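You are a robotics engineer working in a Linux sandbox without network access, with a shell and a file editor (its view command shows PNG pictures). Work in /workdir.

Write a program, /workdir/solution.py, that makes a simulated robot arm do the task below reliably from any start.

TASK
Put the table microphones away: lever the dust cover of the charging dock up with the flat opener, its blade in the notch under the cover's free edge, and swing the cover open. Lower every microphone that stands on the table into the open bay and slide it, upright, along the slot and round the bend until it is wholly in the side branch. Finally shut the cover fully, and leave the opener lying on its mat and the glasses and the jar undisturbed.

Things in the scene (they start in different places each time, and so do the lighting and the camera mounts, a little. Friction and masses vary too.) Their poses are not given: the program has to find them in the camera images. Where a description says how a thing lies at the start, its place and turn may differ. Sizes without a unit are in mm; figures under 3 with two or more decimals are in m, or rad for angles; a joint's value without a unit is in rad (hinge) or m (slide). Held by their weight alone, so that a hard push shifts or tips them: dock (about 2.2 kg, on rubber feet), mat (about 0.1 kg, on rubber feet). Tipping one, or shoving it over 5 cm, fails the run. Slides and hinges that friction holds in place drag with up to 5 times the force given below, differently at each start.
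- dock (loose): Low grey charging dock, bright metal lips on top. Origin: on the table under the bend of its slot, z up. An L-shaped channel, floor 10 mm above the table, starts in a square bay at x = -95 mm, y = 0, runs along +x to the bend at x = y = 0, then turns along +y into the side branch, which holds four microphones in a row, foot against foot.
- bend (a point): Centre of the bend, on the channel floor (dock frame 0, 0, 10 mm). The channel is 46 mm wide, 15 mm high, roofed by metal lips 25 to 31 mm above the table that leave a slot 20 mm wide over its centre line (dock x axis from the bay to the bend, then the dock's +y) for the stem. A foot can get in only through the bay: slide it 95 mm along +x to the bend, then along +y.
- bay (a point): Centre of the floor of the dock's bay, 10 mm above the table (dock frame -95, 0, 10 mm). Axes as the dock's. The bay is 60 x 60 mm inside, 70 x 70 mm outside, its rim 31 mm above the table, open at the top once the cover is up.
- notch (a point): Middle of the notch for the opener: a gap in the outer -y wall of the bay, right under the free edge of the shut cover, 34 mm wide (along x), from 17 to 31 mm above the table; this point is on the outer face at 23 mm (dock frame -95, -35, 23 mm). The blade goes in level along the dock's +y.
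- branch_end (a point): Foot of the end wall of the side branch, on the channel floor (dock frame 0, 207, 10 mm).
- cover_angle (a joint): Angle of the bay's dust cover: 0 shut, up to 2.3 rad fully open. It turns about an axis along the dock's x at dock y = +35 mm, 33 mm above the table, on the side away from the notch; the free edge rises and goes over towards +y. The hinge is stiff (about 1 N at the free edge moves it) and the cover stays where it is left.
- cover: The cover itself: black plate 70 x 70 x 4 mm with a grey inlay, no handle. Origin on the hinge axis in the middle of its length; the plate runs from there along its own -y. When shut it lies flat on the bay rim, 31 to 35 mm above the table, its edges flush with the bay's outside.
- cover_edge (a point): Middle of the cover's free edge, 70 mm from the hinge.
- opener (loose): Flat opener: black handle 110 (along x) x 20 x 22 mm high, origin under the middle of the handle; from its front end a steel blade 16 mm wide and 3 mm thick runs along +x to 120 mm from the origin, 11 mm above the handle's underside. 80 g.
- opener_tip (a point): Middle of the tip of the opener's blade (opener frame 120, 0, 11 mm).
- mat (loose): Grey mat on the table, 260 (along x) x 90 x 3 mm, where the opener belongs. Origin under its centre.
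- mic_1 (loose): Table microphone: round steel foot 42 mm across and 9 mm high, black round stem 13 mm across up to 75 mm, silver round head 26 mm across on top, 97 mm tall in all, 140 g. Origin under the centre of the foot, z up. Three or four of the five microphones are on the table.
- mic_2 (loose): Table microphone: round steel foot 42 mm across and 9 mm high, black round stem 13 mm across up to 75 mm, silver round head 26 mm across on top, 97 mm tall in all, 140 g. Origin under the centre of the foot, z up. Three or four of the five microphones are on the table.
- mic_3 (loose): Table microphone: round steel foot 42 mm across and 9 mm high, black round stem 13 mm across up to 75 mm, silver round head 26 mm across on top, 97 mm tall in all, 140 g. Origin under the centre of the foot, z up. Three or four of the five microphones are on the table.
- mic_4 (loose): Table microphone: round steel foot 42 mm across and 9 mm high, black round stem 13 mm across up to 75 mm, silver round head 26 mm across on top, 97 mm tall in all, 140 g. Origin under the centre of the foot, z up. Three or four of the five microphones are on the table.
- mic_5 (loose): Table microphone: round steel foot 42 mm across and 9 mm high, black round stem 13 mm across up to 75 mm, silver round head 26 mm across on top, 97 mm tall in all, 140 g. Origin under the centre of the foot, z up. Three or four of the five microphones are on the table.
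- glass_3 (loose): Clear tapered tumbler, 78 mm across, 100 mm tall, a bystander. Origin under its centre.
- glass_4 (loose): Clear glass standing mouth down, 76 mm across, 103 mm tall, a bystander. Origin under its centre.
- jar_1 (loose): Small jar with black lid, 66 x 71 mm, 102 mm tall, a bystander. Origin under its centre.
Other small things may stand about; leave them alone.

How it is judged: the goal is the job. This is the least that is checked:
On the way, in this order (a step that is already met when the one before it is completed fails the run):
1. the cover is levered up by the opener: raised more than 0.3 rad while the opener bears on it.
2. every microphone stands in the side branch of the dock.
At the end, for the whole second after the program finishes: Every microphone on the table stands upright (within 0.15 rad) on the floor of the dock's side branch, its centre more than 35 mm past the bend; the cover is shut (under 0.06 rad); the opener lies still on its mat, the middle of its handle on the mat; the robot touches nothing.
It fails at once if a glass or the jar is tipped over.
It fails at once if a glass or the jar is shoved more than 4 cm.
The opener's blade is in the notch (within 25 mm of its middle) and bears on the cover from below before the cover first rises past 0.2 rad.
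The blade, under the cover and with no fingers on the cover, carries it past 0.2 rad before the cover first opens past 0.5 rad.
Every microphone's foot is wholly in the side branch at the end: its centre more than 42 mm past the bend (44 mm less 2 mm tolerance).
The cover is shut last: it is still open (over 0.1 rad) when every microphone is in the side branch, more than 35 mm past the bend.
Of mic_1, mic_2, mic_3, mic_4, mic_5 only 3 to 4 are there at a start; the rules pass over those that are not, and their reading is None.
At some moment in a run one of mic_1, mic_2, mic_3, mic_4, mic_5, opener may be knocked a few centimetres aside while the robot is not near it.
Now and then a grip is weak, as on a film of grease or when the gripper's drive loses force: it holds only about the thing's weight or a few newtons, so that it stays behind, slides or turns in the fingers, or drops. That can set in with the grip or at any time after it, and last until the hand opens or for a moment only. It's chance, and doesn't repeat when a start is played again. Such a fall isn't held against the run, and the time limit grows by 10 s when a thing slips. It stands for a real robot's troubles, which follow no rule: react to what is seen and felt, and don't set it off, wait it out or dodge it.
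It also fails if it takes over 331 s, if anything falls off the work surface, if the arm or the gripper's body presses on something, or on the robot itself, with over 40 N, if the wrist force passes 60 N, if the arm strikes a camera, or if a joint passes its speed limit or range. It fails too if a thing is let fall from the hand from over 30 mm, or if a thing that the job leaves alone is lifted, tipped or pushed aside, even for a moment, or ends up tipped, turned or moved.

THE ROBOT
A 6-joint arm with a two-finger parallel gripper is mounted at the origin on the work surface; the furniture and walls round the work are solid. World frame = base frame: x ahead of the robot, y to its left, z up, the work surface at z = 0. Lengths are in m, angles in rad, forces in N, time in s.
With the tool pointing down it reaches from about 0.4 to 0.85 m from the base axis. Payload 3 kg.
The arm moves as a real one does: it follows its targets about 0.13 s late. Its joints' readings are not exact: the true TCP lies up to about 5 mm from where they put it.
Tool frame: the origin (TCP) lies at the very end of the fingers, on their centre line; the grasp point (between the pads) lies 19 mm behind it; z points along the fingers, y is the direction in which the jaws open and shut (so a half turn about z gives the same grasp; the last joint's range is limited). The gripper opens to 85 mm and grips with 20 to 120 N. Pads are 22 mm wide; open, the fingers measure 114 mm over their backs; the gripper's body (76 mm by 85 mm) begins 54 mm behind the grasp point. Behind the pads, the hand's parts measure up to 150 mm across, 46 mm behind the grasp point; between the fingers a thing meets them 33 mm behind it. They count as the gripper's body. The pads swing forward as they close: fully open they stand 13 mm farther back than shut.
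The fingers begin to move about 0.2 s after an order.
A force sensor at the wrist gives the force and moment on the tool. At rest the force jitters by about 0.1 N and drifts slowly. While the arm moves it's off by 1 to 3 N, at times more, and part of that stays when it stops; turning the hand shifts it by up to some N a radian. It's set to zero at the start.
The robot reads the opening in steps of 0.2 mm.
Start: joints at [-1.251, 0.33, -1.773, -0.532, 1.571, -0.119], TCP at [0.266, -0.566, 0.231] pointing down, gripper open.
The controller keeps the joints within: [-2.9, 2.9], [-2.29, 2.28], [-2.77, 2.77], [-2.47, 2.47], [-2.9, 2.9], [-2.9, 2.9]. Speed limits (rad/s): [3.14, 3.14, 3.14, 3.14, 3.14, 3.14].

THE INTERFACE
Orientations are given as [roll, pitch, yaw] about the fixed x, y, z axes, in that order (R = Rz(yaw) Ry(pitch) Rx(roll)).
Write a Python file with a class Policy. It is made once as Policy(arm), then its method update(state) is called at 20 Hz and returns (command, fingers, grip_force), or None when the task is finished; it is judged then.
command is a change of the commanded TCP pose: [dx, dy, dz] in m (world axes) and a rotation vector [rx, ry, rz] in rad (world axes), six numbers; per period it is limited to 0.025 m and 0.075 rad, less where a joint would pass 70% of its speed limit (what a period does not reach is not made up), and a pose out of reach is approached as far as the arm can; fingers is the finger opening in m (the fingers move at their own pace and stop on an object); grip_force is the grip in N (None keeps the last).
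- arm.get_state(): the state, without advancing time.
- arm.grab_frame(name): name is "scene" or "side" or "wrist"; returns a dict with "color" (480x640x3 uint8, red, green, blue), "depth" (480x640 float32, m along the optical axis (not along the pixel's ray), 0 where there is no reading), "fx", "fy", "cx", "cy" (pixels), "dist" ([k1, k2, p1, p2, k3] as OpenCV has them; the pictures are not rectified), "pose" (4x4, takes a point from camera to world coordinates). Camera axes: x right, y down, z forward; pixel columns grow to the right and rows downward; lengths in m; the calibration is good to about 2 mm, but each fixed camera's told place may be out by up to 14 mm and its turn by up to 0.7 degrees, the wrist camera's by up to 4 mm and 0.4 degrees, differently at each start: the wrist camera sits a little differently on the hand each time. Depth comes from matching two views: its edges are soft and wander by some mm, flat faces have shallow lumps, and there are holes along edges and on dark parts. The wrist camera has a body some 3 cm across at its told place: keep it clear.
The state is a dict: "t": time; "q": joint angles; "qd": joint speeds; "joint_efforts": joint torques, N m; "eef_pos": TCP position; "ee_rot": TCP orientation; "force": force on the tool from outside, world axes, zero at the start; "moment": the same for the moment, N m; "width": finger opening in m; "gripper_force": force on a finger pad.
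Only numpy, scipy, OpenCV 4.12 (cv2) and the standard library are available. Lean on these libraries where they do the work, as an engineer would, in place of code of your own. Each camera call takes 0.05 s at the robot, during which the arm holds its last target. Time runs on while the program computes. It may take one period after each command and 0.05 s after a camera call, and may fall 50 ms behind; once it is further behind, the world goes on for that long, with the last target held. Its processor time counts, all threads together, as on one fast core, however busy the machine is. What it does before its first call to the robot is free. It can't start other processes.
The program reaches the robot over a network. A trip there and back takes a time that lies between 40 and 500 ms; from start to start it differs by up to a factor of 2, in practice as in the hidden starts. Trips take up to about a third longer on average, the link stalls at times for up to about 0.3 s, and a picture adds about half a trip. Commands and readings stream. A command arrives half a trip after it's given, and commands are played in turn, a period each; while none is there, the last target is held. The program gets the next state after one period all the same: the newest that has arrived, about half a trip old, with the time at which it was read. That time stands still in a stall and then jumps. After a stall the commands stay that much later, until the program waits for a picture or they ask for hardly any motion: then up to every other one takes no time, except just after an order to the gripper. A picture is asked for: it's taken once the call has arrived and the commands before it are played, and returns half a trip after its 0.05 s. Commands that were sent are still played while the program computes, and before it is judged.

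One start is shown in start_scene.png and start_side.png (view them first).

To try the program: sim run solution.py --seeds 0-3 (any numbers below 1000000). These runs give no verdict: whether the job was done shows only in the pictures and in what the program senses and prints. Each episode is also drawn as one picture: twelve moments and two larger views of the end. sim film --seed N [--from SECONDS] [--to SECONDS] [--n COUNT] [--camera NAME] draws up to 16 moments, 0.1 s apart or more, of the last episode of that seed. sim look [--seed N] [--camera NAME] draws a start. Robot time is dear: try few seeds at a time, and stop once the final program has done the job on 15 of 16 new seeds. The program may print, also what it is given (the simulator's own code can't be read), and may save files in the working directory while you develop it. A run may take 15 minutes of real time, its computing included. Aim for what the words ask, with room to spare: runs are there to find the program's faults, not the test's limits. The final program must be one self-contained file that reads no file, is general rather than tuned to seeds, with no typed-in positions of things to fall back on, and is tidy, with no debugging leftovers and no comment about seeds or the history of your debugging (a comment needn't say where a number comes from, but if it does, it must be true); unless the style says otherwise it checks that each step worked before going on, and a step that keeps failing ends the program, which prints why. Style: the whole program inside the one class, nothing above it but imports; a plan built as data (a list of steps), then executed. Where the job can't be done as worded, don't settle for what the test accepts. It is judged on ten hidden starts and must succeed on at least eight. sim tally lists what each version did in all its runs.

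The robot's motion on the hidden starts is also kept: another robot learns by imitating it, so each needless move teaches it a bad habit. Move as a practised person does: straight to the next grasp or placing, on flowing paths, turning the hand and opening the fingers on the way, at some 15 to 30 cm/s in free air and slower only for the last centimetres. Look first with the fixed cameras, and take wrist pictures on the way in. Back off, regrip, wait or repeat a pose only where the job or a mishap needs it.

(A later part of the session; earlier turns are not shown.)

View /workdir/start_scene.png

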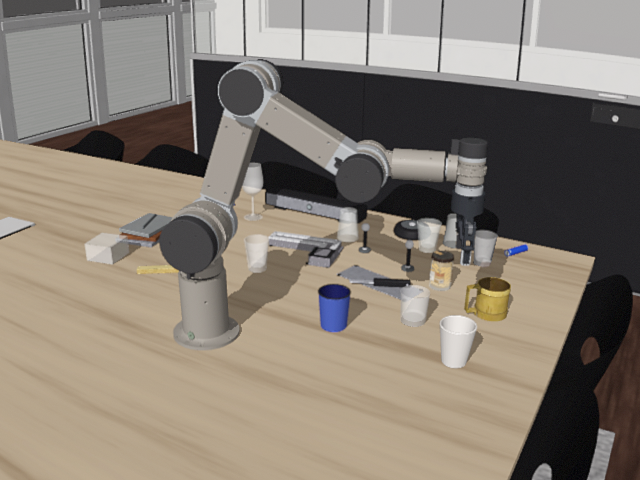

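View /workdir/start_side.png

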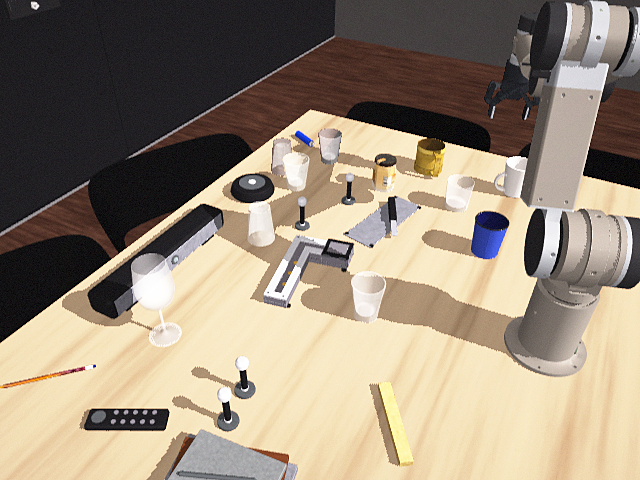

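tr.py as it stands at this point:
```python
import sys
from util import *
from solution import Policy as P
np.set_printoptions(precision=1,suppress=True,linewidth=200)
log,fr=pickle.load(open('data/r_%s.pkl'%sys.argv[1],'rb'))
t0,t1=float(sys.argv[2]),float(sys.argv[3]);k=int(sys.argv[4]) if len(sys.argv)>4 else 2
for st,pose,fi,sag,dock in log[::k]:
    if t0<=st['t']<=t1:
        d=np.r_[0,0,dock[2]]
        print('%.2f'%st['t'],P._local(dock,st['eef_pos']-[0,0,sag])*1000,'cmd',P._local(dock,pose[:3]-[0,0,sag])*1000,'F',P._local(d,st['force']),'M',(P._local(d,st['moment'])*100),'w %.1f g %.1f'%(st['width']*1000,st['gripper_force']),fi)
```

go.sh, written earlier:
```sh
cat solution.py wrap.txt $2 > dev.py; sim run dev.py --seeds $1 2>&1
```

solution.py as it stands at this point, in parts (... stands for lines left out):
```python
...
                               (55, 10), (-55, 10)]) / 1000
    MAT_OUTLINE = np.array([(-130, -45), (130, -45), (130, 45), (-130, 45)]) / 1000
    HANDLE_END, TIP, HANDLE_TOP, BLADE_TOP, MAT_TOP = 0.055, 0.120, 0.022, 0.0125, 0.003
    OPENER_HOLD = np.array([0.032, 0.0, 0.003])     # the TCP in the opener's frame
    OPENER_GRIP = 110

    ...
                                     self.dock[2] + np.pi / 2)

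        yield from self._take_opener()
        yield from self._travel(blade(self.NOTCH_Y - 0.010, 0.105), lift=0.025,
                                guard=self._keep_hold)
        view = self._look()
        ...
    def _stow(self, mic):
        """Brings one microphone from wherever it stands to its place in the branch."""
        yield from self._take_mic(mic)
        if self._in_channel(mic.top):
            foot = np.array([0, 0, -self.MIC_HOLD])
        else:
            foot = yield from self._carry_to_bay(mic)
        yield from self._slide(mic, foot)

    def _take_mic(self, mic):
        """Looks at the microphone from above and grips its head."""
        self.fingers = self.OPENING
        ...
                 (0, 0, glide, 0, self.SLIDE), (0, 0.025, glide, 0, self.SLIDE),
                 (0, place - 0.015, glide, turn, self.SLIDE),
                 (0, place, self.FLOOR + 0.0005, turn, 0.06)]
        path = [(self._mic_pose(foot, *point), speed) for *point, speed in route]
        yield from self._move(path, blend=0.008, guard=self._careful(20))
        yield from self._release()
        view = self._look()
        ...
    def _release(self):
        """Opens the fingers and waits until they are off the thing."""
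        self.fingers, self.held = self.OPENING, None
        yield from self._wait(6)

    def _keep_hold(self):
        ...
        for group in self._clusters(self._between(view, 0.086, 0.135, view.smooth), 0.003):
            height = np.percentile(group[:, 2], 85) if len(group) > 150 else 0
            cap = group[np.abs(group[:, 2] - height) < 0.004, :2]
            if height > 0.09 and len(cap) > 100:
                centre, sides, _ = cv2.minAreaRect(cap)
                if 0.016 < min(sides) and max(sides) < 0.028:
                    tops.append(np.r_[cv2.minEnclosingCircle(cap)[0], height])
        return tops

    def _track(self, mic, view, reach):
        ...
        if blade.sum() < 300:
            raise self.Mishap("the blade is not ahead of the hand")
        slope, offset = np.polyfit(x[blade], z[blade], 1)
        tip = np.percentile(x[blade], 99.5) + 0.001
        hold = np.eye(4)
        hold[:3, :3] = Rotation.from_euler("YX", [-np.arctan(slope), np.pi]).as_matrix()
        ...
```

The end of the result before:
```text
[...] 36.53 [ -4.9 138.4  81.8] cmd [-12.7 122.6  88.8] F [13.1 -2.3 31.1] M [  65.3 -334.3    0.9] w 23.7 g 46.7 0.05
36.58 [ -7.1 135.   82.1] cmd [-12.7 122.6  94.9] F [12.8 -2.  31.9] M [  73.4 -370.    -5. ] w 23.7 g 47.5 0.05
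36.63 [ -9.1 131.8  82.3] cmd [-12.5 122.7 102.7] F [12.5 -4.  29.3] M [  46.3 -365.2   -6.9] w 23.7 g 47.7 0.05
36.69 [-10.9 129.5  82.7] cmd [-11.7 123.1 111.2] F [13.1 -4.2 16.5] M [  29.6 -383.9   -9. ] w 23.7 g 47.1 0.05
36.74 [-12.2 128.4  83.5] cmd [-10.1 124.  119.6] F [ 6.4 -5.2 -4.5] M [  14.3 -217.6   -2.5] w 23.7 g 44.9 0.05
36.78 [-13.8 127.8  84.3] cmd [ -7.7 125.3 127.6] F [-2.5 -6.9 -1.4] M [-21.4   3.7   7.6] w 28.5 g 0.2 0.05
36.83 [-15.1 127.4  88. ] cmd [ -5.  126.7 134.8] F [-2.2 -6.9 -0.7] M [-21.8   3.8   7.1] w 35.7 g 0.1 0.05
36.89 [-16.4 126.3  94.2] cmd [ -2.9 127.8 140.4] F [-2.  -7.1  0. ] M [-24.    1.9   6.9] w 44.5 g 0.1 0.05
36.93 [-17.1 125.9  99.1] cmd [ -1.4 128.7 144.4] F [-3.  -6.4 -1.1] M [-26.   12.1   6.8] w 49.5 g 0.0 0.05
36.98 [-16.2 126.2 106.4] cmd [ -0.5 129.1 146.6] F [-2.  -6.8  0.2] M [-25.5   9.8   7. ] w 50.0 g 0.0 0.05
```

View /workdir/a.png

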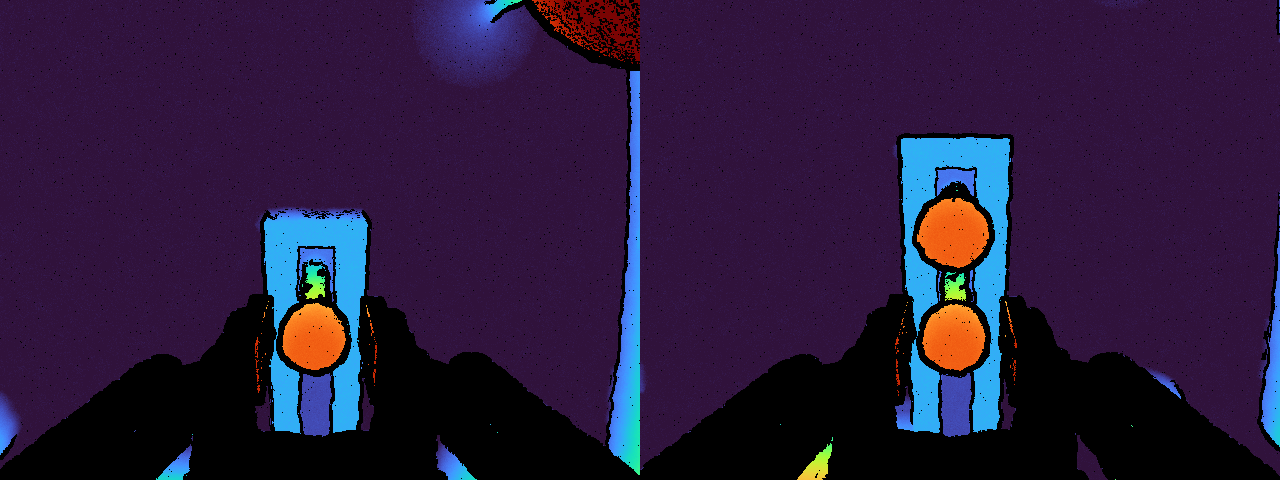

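```bash
cd /workdir; python3 - <<'E'
s=open('solution.py').read()
def R(a,b):
    global s
    assert s.count(a)==1,(s.count(a),a); s=s.replace(a,b)
R("""            if height > 0.09 and len(cap) > 100:
                centre, sides, _ = cv2.minAreaRect(cap)
                if 0.016 < min(sides) and max(sides) < 0.028:
                    tops.append(np.r_[cv2.minEnclosingCircle(cap)[0], height])
""","""            if height < 0.09 or len(cap) < 100:
                continue
            near = np.hypot(*(cap - np.median(cap, axis=0)).T) < self.HEAD_RADIUS
            if near.mean() > 0.9 and min(cv2.minAreaRect(cap[near])[1]) > 0.015:
                tops.append(np.r_[cv2.minEnclosingCircle(cap[near])[0], height])
""")
R("yield from self._wait(6)","yield from self._wait(7)")
R("tip = np.percentile(x[blade], 99.5) + 0.001","tip = np.percentile(x[blade], 99.5) - self.BEVEL")
R("    OPENER_HOLD =","    BEVEL = 0.004                   # how far the blade is seen past the tip that bears\n    OPENER_HOLD =")
R("self.NOTCH_Y - 0.010, 0.105","self.NOTCH_Y - 0.008, 0.12")
R("""        path = [(self._mic_pose(foot, *point), speed) for *point, speed in route]
""","""        if self._in_channel(mic.top):
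            x, y, _ = self._local(self.dock, mic.top)
            start = (x, 0) if x < -abs(y) or x < -0.02 else (0, y)
            route = [(*start, glide, 0, self.CREEP)] + [
                point for point in route[:-1] if point[0] + point[1] > sum(start) + 0.003] + route[-1:]
        path = [(self._mic_pose(foot, *point), speed) for *point, speed in route]
""")
open('solution.py','w').write(s)
E
bash go.sh 0-3
```

```text
seed 0: ran (53.23 s, 0.12 s of it while the program computed)
  peaks (forces smoothed over 0.04 s; joint_speed as a share of its limit): {'wrist_N': 28.56, 'joint_speed': 0.32}
  printed:
      0.0 s  done: survey the table
       dock d [ -2.2   5.9 -22.6] (np.int64(42), np.float64(0.037095089841603784)) sag -1.0
       hold [-0.032 -0.     0.003] [-0.0317  0.      0.0032] 0.003
       dock d [-0.5 -0.1  0.6] (np.int64(178), np.float64(0.029118617112244838)) sag -0.8
       cover 1.922
     10.4 s  done: lever the cover open
     12.6 s  done: lay the opener on its mat
       track True [3.1 4.  0.3] [-297.7  217.2   97.3]
       dock d [-0.2 -0.2 -0.5] (np.int64(205), np.float64(0.05775752685344658)) sag -1.0
       foot [-0.001   0.0005 -0.0708]
       dock d [-0.3  0.1 -0.2] (np.int64(126), np.float64(0.15168251873771965)) sag -1.0
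       track True [-0.7  1.3  0.5] [ -0.6 184.7 107.5]
     23.5 s  done: stow microphone 3
       track True [1.8 6.5 0.3] [-141.4  365.4   97.3]
       dock d [ 0.3 -0.1 -0.1] (np.int64(206), np.float64(0.039904557208000555)) sag -1.0
       foot [-0.0016  0.0005 -0.0713]
       dock d [-0.3 -0.   0. ] (np.int64(193), np.float64(0.18904478679035702)) sag -1.0
       track True [-0.6  0.1  0.5] [ -0.3 141.3 107.5]
     34.0 s  done: stow microphone 2
       track True [1.9 6.  0.3] [-277.8  353.9   97.3]
       dock d [ 0.3  0.  -0.2] (np.int64(193), np.float64(0.05867096750223136)) sag -1.0
       foot [-0.0025 -0.0004 -0.0723]
       dock d [-0.2 -0.1 -0.2] (np.int64(255), np.float64(0.21696863068758343)) sag -0.9
       track True [0.3 0.2 0.5] [  0.4  98.2 107.5]
     44.0 s  done: stow microphone 1
     44.0 s  done: check the table
    0.03461480894239278 0.035183074503314996 [-2.4569 -7.3266  1.597 ]
    0.03411480894239278 0.03461201367050583 [-4.6054 -6.973   1.604 ]
    0.03361480894239278 0.03413474473177386 [-5.0346 -7.8068  3.5079]
    0.03311480894239278 0.033892642628678415 [-9.3679 -8.0474 10.5133]
    0.03261480894239278 0.0336738348686947 [-13.7841  -8.8034  17.5759]
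    0.03211480894239278 0.03348670682962768 [-18.0535  -9.4452  24.6436]
       cover 0.012
     51.7 s  done: shut the cover
    /workdir/data/r_1569.pkl
seed 1: ran (53.35 s, 0.07 s of it while the program computed)
  peaks (forces smoothed over 0.04 s; joint_speed as a share of its limit): {'wrist_N': 30.39, 'joint_speed': 0.3}
  printed:
      0.0 s  done: survey the table
       dock d [-8.9 -2.2 -9.5] (np.int64(48), np.float64(0.05497041164786651)) sag -0.9
       hold [-0.032  0.     0.003] [-0.0324  0.      0.0021] 0.006
       dock d [-0.7  0.2 -0. ] (np.int64(176), np.float64(0.09235849011388943)) sag -0.8
       cover 1.934
     10.8 s  done: lever the cover open
     13.4 s  done: lay the opener on its mat
       track True [10.  -0.5  0.2] [ -57.3 -209.9   97.2]
       dock d [-0.2 -0.3 -1.2] (np.int64(205), np.float64(0.04667262995856729)) sag -0.9
       foot [ 0.0006 -0.0001 -0.071 ]
       dock d [-0.6 -0.4 -0.5] (np.int64(120), np.float64(0.38287174861737283)) sag -0.9
       track True [-0.4  1.3  0.3] [  0.4 185.2 107.3]
     23.2 s  done: stow microphone 3
       track True [1.1 6.5 0.3] [-165.6  310.    97.3]
       dock d [0.6 0.4 0.5] (np.int64(202), np.float64(0.06252020292132898)) sag -1.0
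       foot [-0.0004 -0.0002 -0.0711]
       dock d [-0.3 -0.6  0.2] (np.int64(179), np.float64(0.2705566824178843)) sag -0.9
       track True [-0.7  1.7  0.4] [  0.1 143.7 107.4]
     33.2 s  done: stow microphone 2
       track True [-0.2  2.2  0.3] [-176.1  401.1   97.3]
       dock d [ 0.3  0.6 -0.2] (np.int64(200), np.float64(0.05416147548795852)) sag -1.0
       foot [-0.      0.0003 -0.0712]
       dock d [-0.1 -0.4  0.3] (np.int64(187), np.float64(0.3359237446657858)) sag -0.9
       track True [-0.8  0.8  0.4] [ -0.4 101.  107.4]
     43.5 s  done: stow microphone 1
     43.5 s  done: check the table
    0.0347041033593803 0.034733470560296804 [-2.0264  5.1379  1.0293]
    0.0342041033593803 0.03413922030879363 [-3.1555  4.2799  1.2099]
    0.0337041033593803 0.03421033370216623 [-2.6262  4.2919  0.4061]
    0.0332041033593803 0.033973189380319985 [-6.2054  4.7185  6.4545]
    0.0327041033593803 0.033796480823183206 [-10.4452   4.8299  13.0706]
    0.0322041033593803 0.03358648070372022 [-14.3174   4.7201  19.8854]
    0.0317041033593803 0.03340368711018244 [-18.5434   4.2526  26.2451]
       cover 0.011
     51.7 s  done: shut the cover
    /workdir/data/r_1570.pkl
seed 2: ran (63.18 s, 0.07 s of it while the program computed)
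  peaks (forces smoothed over 0.04 s; joint_speed as a share of its limit): {'wrist_N': 34.39, 'joint_speed': 0.34}
  printed:
      0.0 s  done: survey the table
       dock d [-2.8 -5.3  2.5] (np.int64(48), np.float64(0.0303291335571991)) sag -1.6
       hold [-0.032  0.     0.003] [-0.0335  0.      0.0014] 0.007
       dock d [-1.  -0.8  1.2] (np.int64(180), np.float64(0.08224036128877399)) sag -1.2
       cover 1.962
     10.0 s  done: lever the cover open
     12.3 s  done: lay the opener on its mat
       track True [-0.5  7.3  0.7] [-211.4  307.8   97.7]
       dock d [-0.5 -0.3  0. ] (np.int64(208), np.float64(0.04589396814304314)) sag -1.8
       foot [-0.0008  0.0001 -0.0709]
       dock d [-1.5  0.3 -0.3] (np.int64(133), np.float64(0.21469527895288162)) sag -1.4
       track True [0.  1.2 0.9] [  1.3 184.6 107.9]
     24.0 s  done: stow microphone 3
       track True [4.5 8.2 0.7] [ 165.2 -253.2   97.7]
       dock d [ 1.6 -0.3  0.2] (np.int64(211), np.float64(0.05209069155000766)) sag -1.7
       foot [-0.0007 -0.0001 -0.0708]
       dock d [-1.2  0.5  0.1] (np.int64(211), np.float64(0.21159969421493624)) sag -1.4
       track True [-0.   1.   0.9] [  1.1 141.8 107.9]
     34.5 s  done: stow microphone 4
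       track True [4.6 7.1 0.7] [-182.5  407.3   97.7]
       dock d [ 1.2 -0.6 -0.6] (np.int64(200), np.float64(0.07204172747405334)) sag -1.8
       foot [-0.0007  0.0004 -0.0711]
       dock d [-0.8  0.6  0.7] (np.int64(227), np.float64(0.28225138282345247)) sag -1.4
       track True [0.1 1.  0.8] [  0.9  99.2 107.8]
     44.8 s  done: stow microphone 1
       track True [4.5 5.9 0.6] [-94.7 437.1  97.6]
       dock d [ 0.9 -0.6 -0.6] (np.int64(187), np.float64(0.06780951278277138)) sag -1.7
       foot [-0.0016 -0.0001 -0.0711]
       dock d [-0.6  0.5 -0.4] (np.int64(221), np.float64(0.3358407261801529)) sag -1.4
       track True [-0.5  1.3  0.9] [  0.   56.9 107.9]
     54.6 s  done: stow microphone 2
     54.6 s  done: check the table
    0.03416256791760185 0.034743949575117936 [ 1.3987 -0.2375  3.4432]
    0.03366256791760185 0.03425677625819484 [-2.8969 -0.6493  7.4577]
    0.03316256791760185 0.03399277190060931 [-7.2816 -0.631  15.4028]
    0.03266256791760185 0.03377768987408821 [-11.8042  -0.3877  23.3088]
    0.03216256791760185 0.0335529903094858 [-16.0456   0.0478  30.9224]
       cover 0.012
     61.6 s  done: shut the cover
    /workdir/data/r_1575.pkl
seed 3: ran (50.55 s, 0.07 s of it while the program computed)
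  peaks (forces smoothed over 0.04 s; joint_speed as a share of its limit): {'wrist_N': 31.57, 'joint_speed': 0.34}
  printed:
      0.0 s  done: survey the table
       dock d [ 2.4  2.9 -7.1] (np.int64(44), np.float64(0.05952210231335506)) sag -1.6
       hold [-0.032  0.     0.003] [-0.0331  0.      0.0015] 0.007
       dock d [-1.1 -0.6 -1.9] (np.int64(168), np.float64(0.11055973583797007)) sag -1.3
       cover 1.928
     10.1 s  done: lever the cover open
     12.4 s  done: lay the opener on its mat
       track True [1.1 8.5 0.7] [ 100.2 -130.8   97.7]
       dock d [-0.2 -0.6 -0.6] (np.int64(200), np.float64(0.08649853909788868)) sag -1.7
       foot [-0.0005 -0.     -0.0708]
       dock d [-1.7  0.   0. ] (np.int64(145), np.float64(0.25893261150517977)) sag -1.4
       track True [-0.7  1.1  1. ] [  1.  184.5 108. ]
     22.1 s  done: stow microphone 3
       track True [-2.3  1.4  0.8] [-146.8  258.5   97.8]
       dock d [1.7 0.  0.3] (np.int64(197), np.float64(0.08099254692768912)) sag -1.8
       foot [-0.001  -0.0002 -0.0713]
       dock d [-1.5  0.1 -0.7] (np.int64(209), np.float64(0.19016917981647813)) sag -1.4
       track True [-0.6  0.5  1. ] [  0.8 141.4 108. ]
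     31.7 s  done: stow microphone 2
       track True [-6.2  4.1  0.9] [-176.1  408.4   97.9]
       dock d [ 1.5 -0.2 -0. ] (np.int64(200), np.float64(0.07767900032067468)) sag -1.8
       foot [-0.0006 -0.     -0.0711]
       dock d [-1.3  0.2 -0.4] (np.int64(230), np.float64(0.24779830481963874)) sag -1.4
       track True [-0.5  1.7  1. ] [  0.7  99.6 108. ]
     41.9 s  done: stow microphone 1
     41.9 s  done: check the table
    0.0341264143766772 0.03446383063745759 [ 1.6903 -1.2698  3.0857]
    0.0336264143766772 0.034091497390700505 [-0.7074 -1.3187  7.3582]
    0.033126414376677196 0.03385869447592353 [-4.9208 -1.0276 14.6166]
    0.032626414376677196 0.033657540103488655 [-9.1887 -0.8053 21.9456]
    0.032126414376677195 0.03345868957236846 [-12.904   -0.5     28.9484]
       cover 0.013
     49.0 s  done: shut the cover
    /workdir/data/r_1573.pkl
seed 0 drawn, picture: /workdir/pics/film_31_0.png
seed 1 drawn, picture: /workdir/pics/film_31_1.png
seed 2 drawn, picture: /workdir/pics/film_31_2.png
seed 3 drawn, picture: /workdir/pics/film_31_3.png
4 run
```

View /workdir/pics/film_31_2.png

```bash
cd /workdir; python3 tr.py 1575 54.5 60 2; python3 tr.py 1575 19.5 24 2;  python3 tr.py 1575 4.5 11 2
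```

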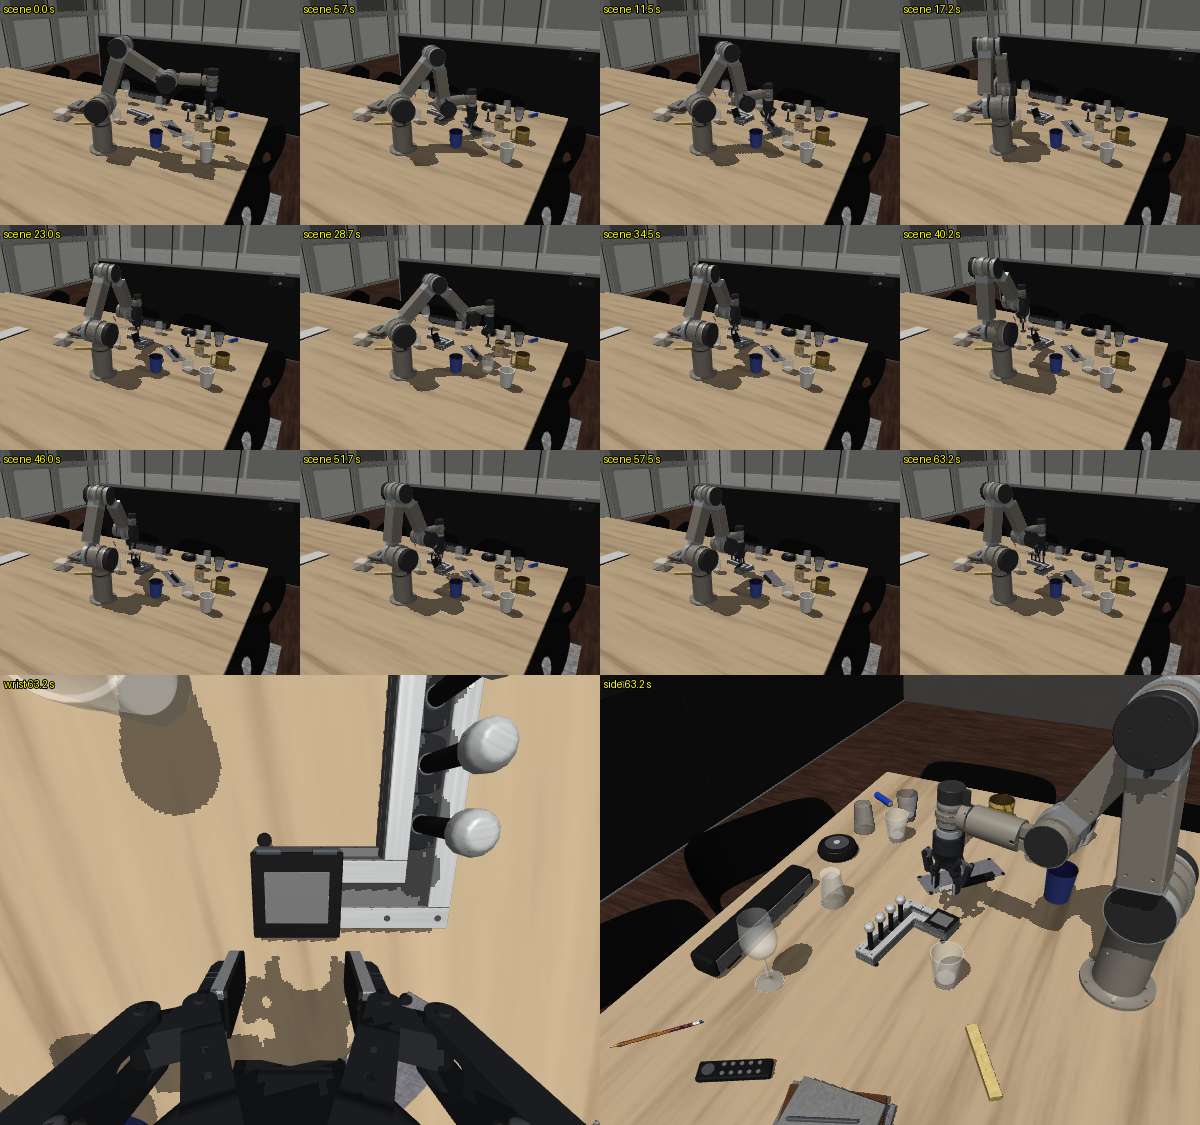

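```text
54.54 [-0.  57.2 82.2] cmd [-0.1 57.8 81.6] F [-1.6  1.1 -1. ] M [-0.2 -0.6  1.4] w 23.7 g 44.2 0.05
55.09 [ 0.7 57.1 81.9] cmd [ 0.6 57.4 84.8] F [-1.5  0.9 -0. ] M [-1.1 -1.1  1.5] w 50.0 g 0.0 0.05
55.20 [ 0.8 57.  81.9] cmd [ 0.6 57.4 95.2] F [-1.5  1.   0.1] M [-0.9 -1.3  1.1] w 50.0 g 0.0 0.05
55.29 [ 0.1 57.  81.2] cmd [ -0.   57.6 107.6] F [-1.9  0.8  0.4] M [-1.3 -2.5  1.2] w 50.0 g 0.0 0.05
55.39 [-1.1 56.8 83.2] cmd [ -4.1  58.8 116.5] F [-1.2  0.7 -1.3] M [-1.3 -1.1  1.5] w 50.0 g 0.0 0.0
55.49 [-0.5 56.9 94. ] cmd [-12.4  61.4 121.1] F [-1.3  1.5 -0.6] M [-0.6 -2.1  1.5] w 50.0 g 0.0 0.0
55.59 [ -1.5  57.3 105.1] cmd [-22.2  64.4 121.9] F [-0.9  1.1 -1.3] M [-2.  -1.2  1.5] w 50.0 g 0.0 0.0
55.69 [ -2.6  59.2 116.4] cmd [-37.2  68.9 121.9] F [-0.5  1.2  0.5] M [-0.5 -9.5  1.8] w 46.4 g 0.0 0.0
55.79 [-10.7  61.7 121.3] cmd [-58.1  75.3 121.8] F [-1.   0.7  0.4] M [-1.6 -4.   1.7] w 31.7 g 0.0 0.0
55.89 [-24.3  64.7 120.6] cmd [-75.1  80.5 120.9] F [-1.9  1.4 -0.1] M [-2.5 -2.9  1.5] w 16.8 g 0.0 0.0
55.99 [-40.5  69.5 120.5] cmd [-85.6  83.7 119.3] F [-2.2  0.5 -0.2] M [-2.1 -4.   1.3] w 1.7 g 0.0 0.0
56.10 [-60.6  75.7 120.4] cmd [-92.3  85.7 114.3] F [-1.4  0.8  0.2] M [0.1 1.4 1.6] w 0.0 g 0.0 0.0
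56.19 [-74.7  80.  119.6] cmd [-94.9  86.5 106. ] F [-1.6  1.4  0. ] M [-0.2  1.5  1.4] w 0.0 g 0.0 0.0
56.30 [-85.9  83.5 117.1] cmd [-95.   85.6  97.4] F [-2.5  1.  -1. ] M [ 1.  -0.1  1.4] w 0.0 g 0.0 0.0
56.39 [-90.5  85.5 115.4] cmd [-95.   80.3  90.9] F [-1.6  1.1  0.8] M [-0.2  0.8  2. ] w 0.0 g 0.0 0.0
56.50 [-93.   86.2 107.9] cmd [-95.  72.  89.] F [-1.3  1.2 -0.3] M [-0.5 -0.8  1.8] w 0.0 g 0.0 0.0
56.59 [-94.1  85.9 100.7] cmd [-95.   62.2  89. ] F [-2.3  1.   0.2] M [-1.2 -1.4  1.7] w 0.0 g 0.0 0.0
56.69 [-95.   82.7  95.1] cmd [-95.   52.3  89. ] F [-1.7  1.6 -0.7] M [ 2.5 -0.2  1.9] w 0.0 g 0.0 0.0
56.79 [-95.1  74.3  92. ] cmd [-95.   42.3  88.8] F [-1.3  2.1  0.6] M [45.  -2.   1.7] w 0.0 g 1.7 0.0
56.89 [-94.7  64.1  91. ] cmd [-95.   32.4  87.2] F [-0.6  5.9  2.7] M [70.4 -4.6  3.1] w 0.0 g 2.0 0.0
56.99 [-95.3  53.1  89.1] cmd [-95.  23.  84.] F [-1.2  4.1  2.9] M [54.6 -7.9  1.8] w 0.0 g 1.6 0.0
57.09 [-95.4  42.5  87.8] cmd [-95.   14.4  79.1] F [-1.7  4.1  4. ] M [56.1 -0.9  1.2] w 0.0 g 1.7 0.0
57.20 [-95.1  31.6  87.4] cmd [-95.    6.7  72.7] F [-2.7  4.5 -2.3] M [73.  18.9  0.7] w 0.0 g 1.6 0.0
57.29 [-94.7  23.   84.8] cmd [-95.    0.3  65.1] F [-3.3  4.3 -0.3] M [65.8 39.6 -0.3] w 0.0 g 1.6 0.0
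57.40 [-94.5  13.5  79.6] cmd [-95.   -4.7  56.5] F [-3.5  2.3  4.3] M [22.3 45.6 -1.5] w -0.0 g 1.6 0.0
57.49 [-94.2   6.4  73.9] cmd [-95.   -7.3  49.9] F [-3.1  2.   5.2] M [ 2.2 28.3  0.2] w 0.0 g 1.7 0.0
57.60 [-94.1  -0.6  65.8] cmd [-95.   -8.3  46.1] F [-2.2  0.5  5. ] M [-19.2  16.3   0.7] w -0.0 g 1.8 0.0
57.69 [-94.   -5.1  58.5] cmd [-95.   -9.1  42.2] F [-1.6 -0.2  4.4] M [-26.6   6.2   1.3] w -0.0 g 1.7 0.0
57.79 [-94.1  -7.9  52.2] cmd [-95.   -9.7  38.2] F [-0.9 -0.3  4.1] M [-25.9 -15.5   1.9] w -0.0 g 1.7 0.0
57.90 [-94.2  -9.2  47.2] cmd [-95.  -10.   35.6] F [-0.2 -1.6  4.4] M [-45.9 -29.3   2.4] w -0.0 g 1.7 0.0
57.99 [-94.4  -9.8  43.3] cmd [-95.  -10.   35.6] F [-0.2 -1.4  4. ] M [-48.7 -35.    2.7] w -0.0 g 1.7 0.0
58.09 [-94.7 -10.2  39.3] cmd [-95.  -10.   35.6] F [ 1.2 -0.6  3.3] M [-39.3 -51.3   2.8] w -0.0 g 1.7 0.0
58.19 [-94.9 -10.3  36.9] cmd [-95.  -10.   35.6] F [1.3 0.3 3.1] M [-21.3 -59.    2.6] w -0.0 g 1.7 0.0
58.29 [-95.  -10.3  36.2] cmd [-95.  -10.   35.6] F [1.2 0.1 3.7] M [-20.6 -56.5   3.3] w -0.0 g 1.7 0.0
58.39 [-95.  -10.3  36.2] cmd [-95.  -10.   35.6] F [ 1.3 -0.2  3.6] M [-24.5 -59.4   2.2] w -0.0 g 1.8 0.0
58.49 [-95.  -10.3  36.1] cmd [-95.  -10.   35.1] F [ 1.3 -0.1  3.6] M [-23.2 -59.3   2.8] w -0.0 g 1.8 0.0
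58.60 [-95.  -10.3  36.1] cmd [-95.  -10.   35.1] F [1.2 0.2 3.6] M [-21.6 -58.    2.8] w -0.0 g 1.8 0.0
58.69 [-95.2 -10.2  35.8] cmd [-95.  -10.   35.1] F [ 1.4 -0.6  3.8] M [-34.5 -55.6   2.1] w -0.0 g 1.9 0.0
58.79 [-95.1 -10.2  35.7] cmd [-95.  -10.   35.1] F [-1.6 -1.1  6.1] M [-42.7   3.4   1.9] w -0.0 g 3.1 0.0
58.89 [-95.  -10.2  35.7] cmd [-95.  -10.   35.1] F [-2.4 -1.3  7.4] M [-44.7  19.1   1.7] w -0.0 g 3.7 0.0
58.99 [-95.1 -10.2  35.6] cmd [-95.  -10.   35.1] F [-2.6 -1.2  7.6] M [-44.6  23.3   2.2] w -0.0 g 3.8 0.0
59.09 [-95.1 -10.2  35.6] cmd [-95.  -10.   34.6] F [-2.6 -1.2  7.6] M [-44.5  23.8   2.2] w -0.0 g 3.8 0.0
59.19 [-95.1 -10.2  35.6] cmd [-95.  -10.   34.6] F [-2.7 -1.2  7.7] M [-44.9  23.8   2.3] w -0.0 g 3.8 0.0
59.29 [-95.  -10.2  35.5] cmd [-95.  -10.   34.6] F [-3.8 -1.6 10.3] M [-47.3  43.7   2.2] w -0.0 g 5.1 0.0
59.39 [-94.9 -10.2  35.4] cmd [-95.  -10.   34.6] F [-6.2 -1.7 14.1] M [-51.5  89.7   3. ] w -0.0 g 7.1 0.0
59.50 [-94.9 -10.2  35.4] cmd [-95.  -10.   34.6] F [-6.8 -1.8 15.1] M [-53.1 104.4   2.8] w -0.0 g 7.6 0.0
59.59 [-94.9 -10.2  35.4] cmd [-95.  -10.   34.6] F [-7.1 -1.7 15.4] M [-52.8 108.1   3.2] w -0.0 g 7.7 0.0
59.70 [-94.9 -10.2  35.4] cmd [-95.  -10.   34.1] F [-6.9 -1.4 15.3] M [-52.8 108.6   3.1] w -0.0 g 7.7 0.0
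59.79 [-94.9 -10.2  35.4] cmd [-95.  -10.   34.1] F [-7.2 -1.8 15.3] M [-53.2 109.5   3.1] w -0.0 g 7.7 0.0
59.89 [-94.9 -10.2  35.3] cmd [-95.  -10.   34.1] F [-8.3 -2.  18.1] M [-55.4 128.8   4. ] w -0.0 g 9.0 0.0
59.99 [-94.8 -10.2  35.2] cmd [-95.  -10.   34.1] F [-10.4  -2.2  21.7] M [-59.1 173.9   3.7] w -0.0 g 11.0 0.0
19.59 [-96.3   6.2 138.7] cmd [-94.6   0.4 114.6] F [-1.6  0.3 -2.6] M [-3.4 -2.4  1.4] w 23.7 g 44.2 0.0
20.01 [-94.4   0.1 116.7] cmd [-94.7   0.5 108.1] F [-1.6  0.9 -1.7] M [-1.  -0.8  1.3] w 23.7 g 44.2 0.0
20.11 [-94.4   0.1 116.4] cmd [-94.7   0.6  98.3] F [-1.5  1.1 -1.5] M [-1.1 -0.6  1.2] w 23.7 g 44.2 0.0
20.21 [-94.4   0.1 114. ] cmd [-94.7   0.7  89.5] F [-1.5  1.3 -1. ] M [-0.7 -1.   1.6] w 23.7 g 44.2 0.0
20.31 [-94.3   0.1 107.3] cmd [-91.5   0.8  84.4] F [-1.1  0.8 -0.9] M [-0.9 -1.6  1. ] w 23.7 g 44.2 0.0
20.42 [-94.4   0.1  97.5] cmd [-85.8   0.8  83.4] F [-1.8  0.8 -1.5] M [-0.9 -0.4  1.1] w 23.7 g 44.2 0.0
20.52 [-93.8   0.1  90. ] cmd [-79.9   0.8  83.4] F [-1.5  0.8 -1.6] M [-1.3 -5.8  1.3] w 23.7 g 44.2 0.0
20.61 [-94.3   0.1  83.9] cmd [-73.9   0.8  83.4] F [-2.6  1.5 -2.4] M [-1.4 12.1  1.3] w 23.7 g 44.2 0.0
20.71 [-88.4   0.2  82.9] cmd [-68.    0.8  83.4] F [-1.1  1.6 -2.1] M [-0.9  0.7  1.5] w 23.7 g 44.2 0.0
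20.81 [-79.7   0.3  84.9] cmd [-62.1   0.8  83.4] F [-1.6  1.2 -1. ] M [-0.5 -5.6  1. ] w 23.7 g 44.2 0.0
20.92 [-73.4   0.4  84.4] cmd [-56.1   0.8  83.4] F [-1.4  1.  -1.3] M [-1.5 -1.   0.9] w 23.7 g 44.2 0.0
21.01 [-67.9   0.5  84.3] cmd [-48.3   0.8  83.4] F [-1.1  1.4 -1.1] M [-0.4 -0.8  0.7] w 23.7 g 44.2 0.0
21.11 [-61.9   0.6  84.2] cmd [-38.4   0.8  83.4] F [-1.7  1.2 -1.3] M [-1.3 -0.5  1.5] w 23.7 g 44.2 0.0
21.21 [-55.8   0.7  84.1] cmd [-28.5   0.8  83.4] F [-2.3  1.2 -1.2] M [-0.8  1.8  0.6] w 23.7 g 44.2 0.0
21.32 [-46.9   0.8  84. ] cmd [-18.7   0.8  83.4] F [-2.2  1.8 -1.1] M [1.5 0.4 1.2] w 23.7 g 44.2 0.0
21.42 [-37.3   0.4  84.1] cmd [-8.9  0.8 83.4] F [-1.5  1.2 -1.5] M [-0.9 -0.7  1.4] w 23.7 g 44.2 0.0
21.52 [-27.5   0.3  84. ] cmd [-2.5  2.3 83.4] F [-1.2  1.  -1.8] M [-1.9 -0.8  1.1] w 23.7 g 44.2 0.0
21.61 [-18.5   0.3  84. ] cmd [ 0.1  7.8 83.4] F [-2.   0.8 -1.8] M [-1.2 -1.2  1. ] w 23.7 g 44.2 0.0
21.72 [-8.8  0.4 84. ] cmd [ 0.1 16.  83.4] F [-1.8  0.4 -0.6] M [-0.7 -4.2  1.1] w 23.7 g 44.2 0.0
21.81 [-2.9  0.7 84. ] cmd [ 0.1 25.9 83.4] F [-1.1  0.5 -1.9] M [-1.9 -4.6  0.8] w 23.7 g 44.2 0.0
21.92 [ 0.2  5.2 84. ] cmd [ 0.1 35.8 83.4] F [-0.7  0.  -1. ] M [-5.4 -3.1  1. ] w 23.7 g 44.2 0.0
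22.02 [ 0.6 14.3 83.9] cmd [ 0.1 45.7 83.4] F [-0.8  0.  -1.3] M [-3.2 -1.8  1.2] w 23.7 g 44.2 0.0
22.12 [ 0.6 25.  83.9] cmd [ 0.1 55.5 83.4] F [-1.4  0.6 -0.9] M [-2.2 -1.5  1.5] w 23.7 g 44.2 0.0
22.21 [ 0.4 34.7 83.9] cmd [ 0.1 65.4 83.4] F [-1.3  0.8 -1. ] M [-1.4 -1.3  1.1] w 23.7 g 44.2 0.0
22.31 [ 0.4 45.1 84. ] cmd [ 0.1 75.3 83.4] F [-1.3  1.1 -1.4] M [-0.6 -1.6  1.1] w 23.7 g 44.2 0.0
22.42 [ 0.3 56.1 84. ] cmd [ 0.1 85.2 83.4] F [-1.4  0.6 -1.1] M [-0.3 -1.5  0.9] w 23.7 g 44.2 0.0
22.52 [ 0.3 66.1 84. ] cmd [ 0.1 95.  83.4] F [-1.3  1.  -1.7] M [-1.  -1.   1.1] w 23.7 g 44.2 0.0
22.61 [ 0.2 75.2 84. ] cmd [  0.1 104.9  83.4] F [-1.3  0.3 -1.1] M [-1.1 -0.6  0.9] w 23.7 g 44.2 0.0
22.71 [ 0.2 85.1 84. ] cmd [  0.1 114.8  83.4] F [-1.7  1.1 -1.1] M [-1.9 -1.2  1.5] w 23.7 g 44.2 0.0
22.81 [ 0.3 95.  84. ] cmd [  0.1 124.7  83.4] F [-1.4  0.8 -1.7] M [-0.6 -1.5  1.9] w 23.7 g 44.2 0.0
22.91 [  0.2 104.8  83.9] cmd [  0.1 134.6  83.4] F [-1.8  0.4 -1.6] M [-1.6 -1.3  1.3] w 23.7 g 44.2 0.0
23.01 [  0.2 114.7  84. ] cmd [  0.1 144.4  83.4] F [-2.1  0.7 -1.6] M [-1.1 -1.2  1.6] w 23.7 g 44.2 0.0
23.12 [  0.2 125.4  84. ] cmd [  0.1 154.3  83.4] F [-1.7  0.4 -1.4] M [-0.7 -1.3  1.3] w 23.7 g 44.2 0.0
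23.22 [  0.2 135.3  83.9] cmd [  0.1 164.2  83.4] F [-0.9  1.1 -1.4] M [-1.7 -1.2  1.3] w 23.7 g 44.2 0.0
23.31 [  0.3 144.3  84. ] cmd [  0.1 172.2  82.9] F [-1.3  1.  -1.2] M [-1.  -1.4  1.3] w 23.7 g 44.2 0.0
23.42 [  0.2 155.1  84. ] cmd [  0.1 178.1  82.2] F [-1.3  1.2 -1.4] M [-0.9 -1.7  1.2] w 23.7 g 44.2 0.0
23.51 [  0.3 163.9  83.9] cmd [  0.1 183.2  81.5] F [-1.6  1.  -0.9] M [ 1.6 -1.6  1.2] w 23.7 g 44.2 0.0
23.61 [  0.2 171.6  83.4] cmd [  0.1 184.3  81.4] F [-1.   1.3 -1.2] M [ 0.1 -0.9  1.6] w 23.7 g 44.2 0.05
23.71 [  0.2 177.9  82.7] cmd [  0.1 184.3  81.4] F [-1.4  1.1 -1.6] M [ 0.6 -0.7  1.3] w 23.7 g 44.2 0.05
23.81 [  0.2 182.2  82.2] cmd [  0.1 184.3  81.4] F [-1.8  0.9 -1.1] M [ 2.7 -1.4  0.9] w 23.7 g 44.2 0.05
23.92 [  0.1 183.9  82. ] cmd [  0.1 184.3  81.4] F [-1.6  0.7 -1.2] M [-0.3 -1.3  1.5] w 23.7 g 44.2 0.05
4.58 [ -37.  -248.    34.9] cmd [ -39.1 -246.7    7.7] F [-1.7  1.2  0.1] M [-0.5 -0.1  1.4] w 45.1 g 0.0 0.045000000000000005
4.69 [ -37.8 -247.2   24.1] cmd [ -39.1 -246.7    6.5] F [-1.2  0.7  0.8] M [-1.3 -2.1  0.4] w 45.1 g 0.0 0.0
4.78 [ -39.1 -246.5   15.2] cmd [ -39.1 -246.7    6.5] F [-1.3  1.2 -0.4] M [-0.5 -1.2  0.9] w 45.1 g 0.0 0.0
4.88 [ -40.3 -245.9    8.8] cmd [ -39.1 -246.7    6.5] F [-1.2  0.8 -0.2] M [-0.5 -0.8  1.2] w 45.1 g 0.0 0.0
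4.98 [ -40.8 -245.7    6.6] cmd [ -39.1 -246.7    6.5] F [-1.5  0.8 -0.7] M [-1.1 -1.3  0.9] w 45.1 g 0.0 0.0
5.09 [ -40.8 -245.6    6.1] cmd [ -39.1 -246.7    6.5] F [-1.4  1.  -0.1] M [-1.6 -1.3  1.1] w 34.2 g 0.0 0.0
5.18 [ -40.1 -246.     6.5] cmd [ -39.1 -246.7    6.5] F [-1.6  1.  -0. ] M [1.9 6.9 0.4] w 20.4 g 0.3 0.0
5.28 [ -39.5 -246.5    7. ] cmd [ -39.1 -246.7    6.5] F [-1.6  0.9 -0.4] M [ 1.8 -1.1  1.3] w 17.6 g 108.3 0.0
5.38 [ -39.2 -246.7    7.1] cmd [ -39.1 -246.7    9.8] F [-1.5  0.9 -0.9] M [ 1.8 -1.3  1.3] w 17.6 g 108.3 0.0
5.48 [ -39.1 -246.8    7.2] cmd [ -39.2 -246.6   19.4] F [-1.6  1.3 -0.8] M [ 1.1 -1.1  1.2] w 17.6 g 108.3 0.0
5.58 [ -39.  -246.8    7.2] cmd [ -40.  -244.9   28.6] F [-1.7  1.1 -0.5] M [ 1.1 -1.4  0.9] w 17.6 g 108.3 0.0
5.69 [ -38.4 -247.1   10.8] cmd [ -42.4 -239.9   35.7] F [-1.2  1.3 -1.8] M [ 2.1 -0.8  1.3] w 17.6 g 108.3 0.0
5.78 [ -36.9 -247.9   19.7] cmd [ -46.1 -232.2   41.4] F [-1.7  0.7 -0.5] M [-1.3  0.6  1.4] w 17.6 g 108.3 0.0
5.88 [ -36.5 -246.3   29.4] cmd [ -52.1 -219.8   49.9] F [-0.7 -0.1 -0.6] M [-1.3 -2.   0.9] w 17.6 g 108.3 0.0
5.98 [ -39.6 -241.    36.3] cmd [ -60.6 -202.3   61.8] F [-1.2  0.7 -0.8] M [-0.8 -1.8  0.5] w 17.6 g 108.3 0.0
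6.08 [ -44.6 -232.3   42.8] cmd [ -70.6 -181.6   75.9] F [-2.   0.1 -1.1] M [-1.8 -1.3  1.4] w 17.6 g 108.3 0.0
6.19 [ -51.2 -218.5   52.6] cmd [ -80.1 -161.8   89.4] F [-1.5  0.5 -1.1] M [-2.5 -2.7  1.4] w 17.6 g 108.3 0.0
6.28 [ -58.7 -202.6   63.6] cmd [ -87.4 -146.7   99.7] F [-1.4  0.2 -1.2] M [-0.6 -2.   0.6] w 17.6 g 108.3 0.0
6.39 [ -68.8 -181.3   78.4] cmd [ -92.3 -136.7  106.6] F [-1.8  1.2 -1.9] M [ 2.5 -0.3  0.8] w 17.6 g 108.3 0.0
6.49 [ -77.6 -162.8   91.2] cmd [ -94.5 -132.   109.8] F [-1.3  1.5  0.1] M [4.  1.5 1.2] w 17.6 g 108.3 0.0
6.58 [ -82.7 -143.3  100.1] cmd [ -93.5 -125.3  108.9] F [-1.   1.1 -1. ] M [5.9 1.1 0.8] w 17.6 g 108.3 0.0
6.92 [ -92.5 -126.   111. ] cmd [ -93.7 -126.2  102.5] F [-1.3  1.  -0.4] M [ 2.1 -0.7  1.1] w 17.6 g 108.3 0.0
7.03 [ -93.1 -125.8  110.7] cmd [ -94.  -128.2   88.8] F [-1.3  1.3 -0.8] M [ 0.3 -1.5  1.1] w 17.6 g 108.3 0.0
7.12 [ -94.  -125.5  109.1] cmd [ -94.4 -131.2   68.4] F [-1.3  1.2 -0.5] M [2.4 1.3 1.5] w 17.6 g 108.3 0.0
7.22 [ -93.4 -125.7  102.8] cmd [ -94.8 -134.    49.3] F [-1.3  1.2  0.1] M [ 0.8 -1.4  1.4] w 17.6 g 108.3 0.0
7.32 [ -93.3 -126.3   89.4] cmd [ -95.  -135.4   36.8] F [-2.5  0.7 -0.2] M [ 2.6 -1.9  1.1] w 17.6 g 108.3 0.0
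7.42 [ -93.5 -129.    70.8] cmd [ -95.  -135.5   26.9] F [-1.2  0.2 -1. ] M [-0.6 -1.5  1.4] w 17.6 g 108.3 0.0
7.53 [ -94.  -131.4   51.9] cmd [ -95.  -135.3   18.8] F [-0.8  1.2 -0.7] M [-0.3 -1.1  1.5] w 17.6 g 108.3 0.0
7.62 [ -94.6 -132.4   38.9] cmd [ -95.  -132.4   15.1] F [-1.3  0.7 -0.8] M [ 0.3 -2.   0.4] w 17.6 g 108.3 0.0
7.72 [ -95.8 -132.4   28.9] cmd [ -95.  -128.5   14.6] F [-1.4  0.8 -1.6] M [ 0.6 -1.4  1.4] w 17.6 g 108.3 0.0
7.82 [ -97.2 -132.    20.8] cmd [ -95.  -124.5   14.6] F [-1.9  0.9 -0.8] M [ 0.7 -0.8  1.3] w 17.6 g 108.3 0.0
7.92 [ -97.7 -131.4   16.7] cmd [ -95.  -120.5   14.6] F [-1.8  0.5 -0.9] M [-0.2 -1.   1.2] w 17.6 g 108.4 0.0
8.02 [ -97.5 -129.3   15.3] cmd [ -95.  -116.6   14.6] F [-1.6  0.6 -0.5] M [ 0.2 -1.2  1. ] w 17.6 g 108.4 0.0
8.12 [ -97.  -125.4   14.9] cmd [ -95.  -112.6   14.6] F [-1.3  1.1 -0.3] M [ 0.1 -2.4  0.9] w 17.6 g 108.4 0.0
8.22 [ -95.7 -121.1   15.1] cmd [ -95.  -108.8   14.9] F [-1.6  0.6 -0.7] M [ 0.5 -1.5  0.8] w 17.6 g 108.4 0.0
8.32 [ -95.1 -116.9   15.3] cmd [ -95.  -107.5   18.1] F [-1.5  1.  -0.8] M [ 1.4 -1.   1.1] w 17.6 g 108.4 0.0
8.42 [ -94.7 -113.2   15.4] cmd [ -95.  -107.4   22.1] F [-1.2  0.8 -0.7] M [ 1.  -1.   1.2] w 17.6 g 108.4 0.0
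8.52 [ -94.5 -109.7   15.4] cmd [ -95.  -107.2   26.1] F [-1.2  0.9 -0.8] M [ 3.1 -1.   0.8] w 17.6 g 108.4 0.0
8.62 [ -93.2 -108.4   18.7] cmd [ -95.  -106.8   30. ] F [-1.3  0.8 -1.1] M [ 1.3 -0.7  1.5] w 17.6 g 108.4 0.0
8.72 [ -92.6 -108.2   22.6] cmd [ -95.  -106.1   33.9] F [-2.   0.7 -4.8] M [-32.9  14.5   6.7] w 17.6 g 108.1 0.0
8.82 [ -93.  -107.9   26.7] cmd [ -95. -105.   38.] F [-0.6 -0.1 -4.4] M [-44.7  -9.   -3.9] w 17.6 g 107.9 0.0
8.92 [ -93.7 -107.3   30.7] cmd [ -95.  -101.9   46.1] F [-1.  -0.2 -4.5] M [-49.6 -10.2  -3.3] w 17.6 g 107.9 0.0
9.02 [ -94.1 -106.5   34.7] cmd [-95.  -96.9  54.7] F [-1.2 -0.6 -4.3] M [-54.3 -10.   -3. ] w 17.6 g 107.9 0.0
9.12 [ -94.4 -105.1   39.6] cmd [-95.  -90.4  62.2] F [-1.2 -1.1 -4.2] M [-64.7  -4.4  -0.9] w 17.6 g 107.9 0.0
9.22 [ -94.5 -102.    47.1] cmd [-95.  -82.8  68.4] F [-1.3 -1.5 -4.8] M [-71.5   3.3   3. ] w 17.6 g 108.0 0.0
9.32 [-94.4 -97.1  55.2] cmd [-95.  -74.1  73.2] F [-1.9 -2.2 -3.4] M [-74.6   7.3   4.9] w 17.6 g 108.0 0.0
9.42 [-94.6 -90.7  62.5] cmd [-95.  -64.7  76.4] F [-1.5 -2.4 -2.6] M [-78.8  -7.1  -2.3] w 17.6 g 108.1 0.0
9.52 [-95.1 -83.1  68.5] cmd [-95.  -54.9  77.9] F [-1.  -3.1 -2.5] M [-77.5 -13.9  -5.3] w 17.6 g 108.2 0.0
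9.62 [-96.1 -74.3  72.8] cmd [-95.  -45.   77.6] F [-0.8 -3.1 -2.1] M [-76.2 -14.6  -5.3] w 17.6 g 108.3 0.0
9.72 [-97.4 -63.9  75.4] cmd [-95.  -35.9  75.8] F [-0.3 -3.4 -1.2] M [-72.1 -14.3  -4.4] w 17.6 g 108.4 0.0
9.82 [-97.3 -54.9  76.7] cmd [-95.  -32.6  74.9] F [-2.2 -3.3 -2. ] M [-73.9   9.6   6.9] w 17.6 g 108.4 0.0
9.92 [-96.2 -45.3  77.7] cmd [-95.  -32.6  74.9] F [-1.9 -3.3 -0.8] M [-68.2   4.    3.8] w 17.6 g 108.4 0.0
10.03 [-95.1 -35.8  77. ] cmd [-93.8 -32.5  74.3] F [-1.1 -1.3  0.6] M [-50.7 -14.2  -4.5] w 17.6 g 108.5 0.0
10.36 [-94.3 -31.8  75.3] cmd [-91.8 -37.5  73.2] F [-1.6 -2.2  1.1] M [-38.    6.1   4.5] w 17.6 g 108.6 0.0
10.46 [-94.2 -31.8  75.2] cmd [-87.7 -48.2  71. ] F [-1.9 -2.1  1.1] M [-37.1   7.2   5. ] w 17.6 g 108.6 0.0
10.56 [-93.7 -31.8  74.7] cmd [-81.5 -64.2  67.6] F [-2.  -1.7  1. ] M [-38.3  10.4   5.2] w 17.6 g 108.6 0.0
10.66 [-91.7 -35.4  73.4] cmd [-73.4 -85.1  63.2] F [-1.2  2.1 -1.4] M [5.5 0.7 1.8] w 17.6 g 108.4 0.0
10.76 [-87.2 -46.5  71.2] cmd [ -64.9 -107.    58.5] F [-1.5  2.4 -1. ] M [5.  0.5 1.1] w 17.6 g 108.4 0.0
10.87 [-80.2 -64.5  67.5] cmd [ -56.4 -128.9   53.9] F [-1.6  1.  -0.4] M [ 4.1 -0.   1.6] w 17.6 g 108.4 0.0
10.97 [-72.2 -84.8  63.3] cmd [ -47.9 -150.8   49.3] F [-1.7  1.9 -0.8] M [ 1.2 -0.7  1.3] w 17.6 g 108.4 0.0
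```

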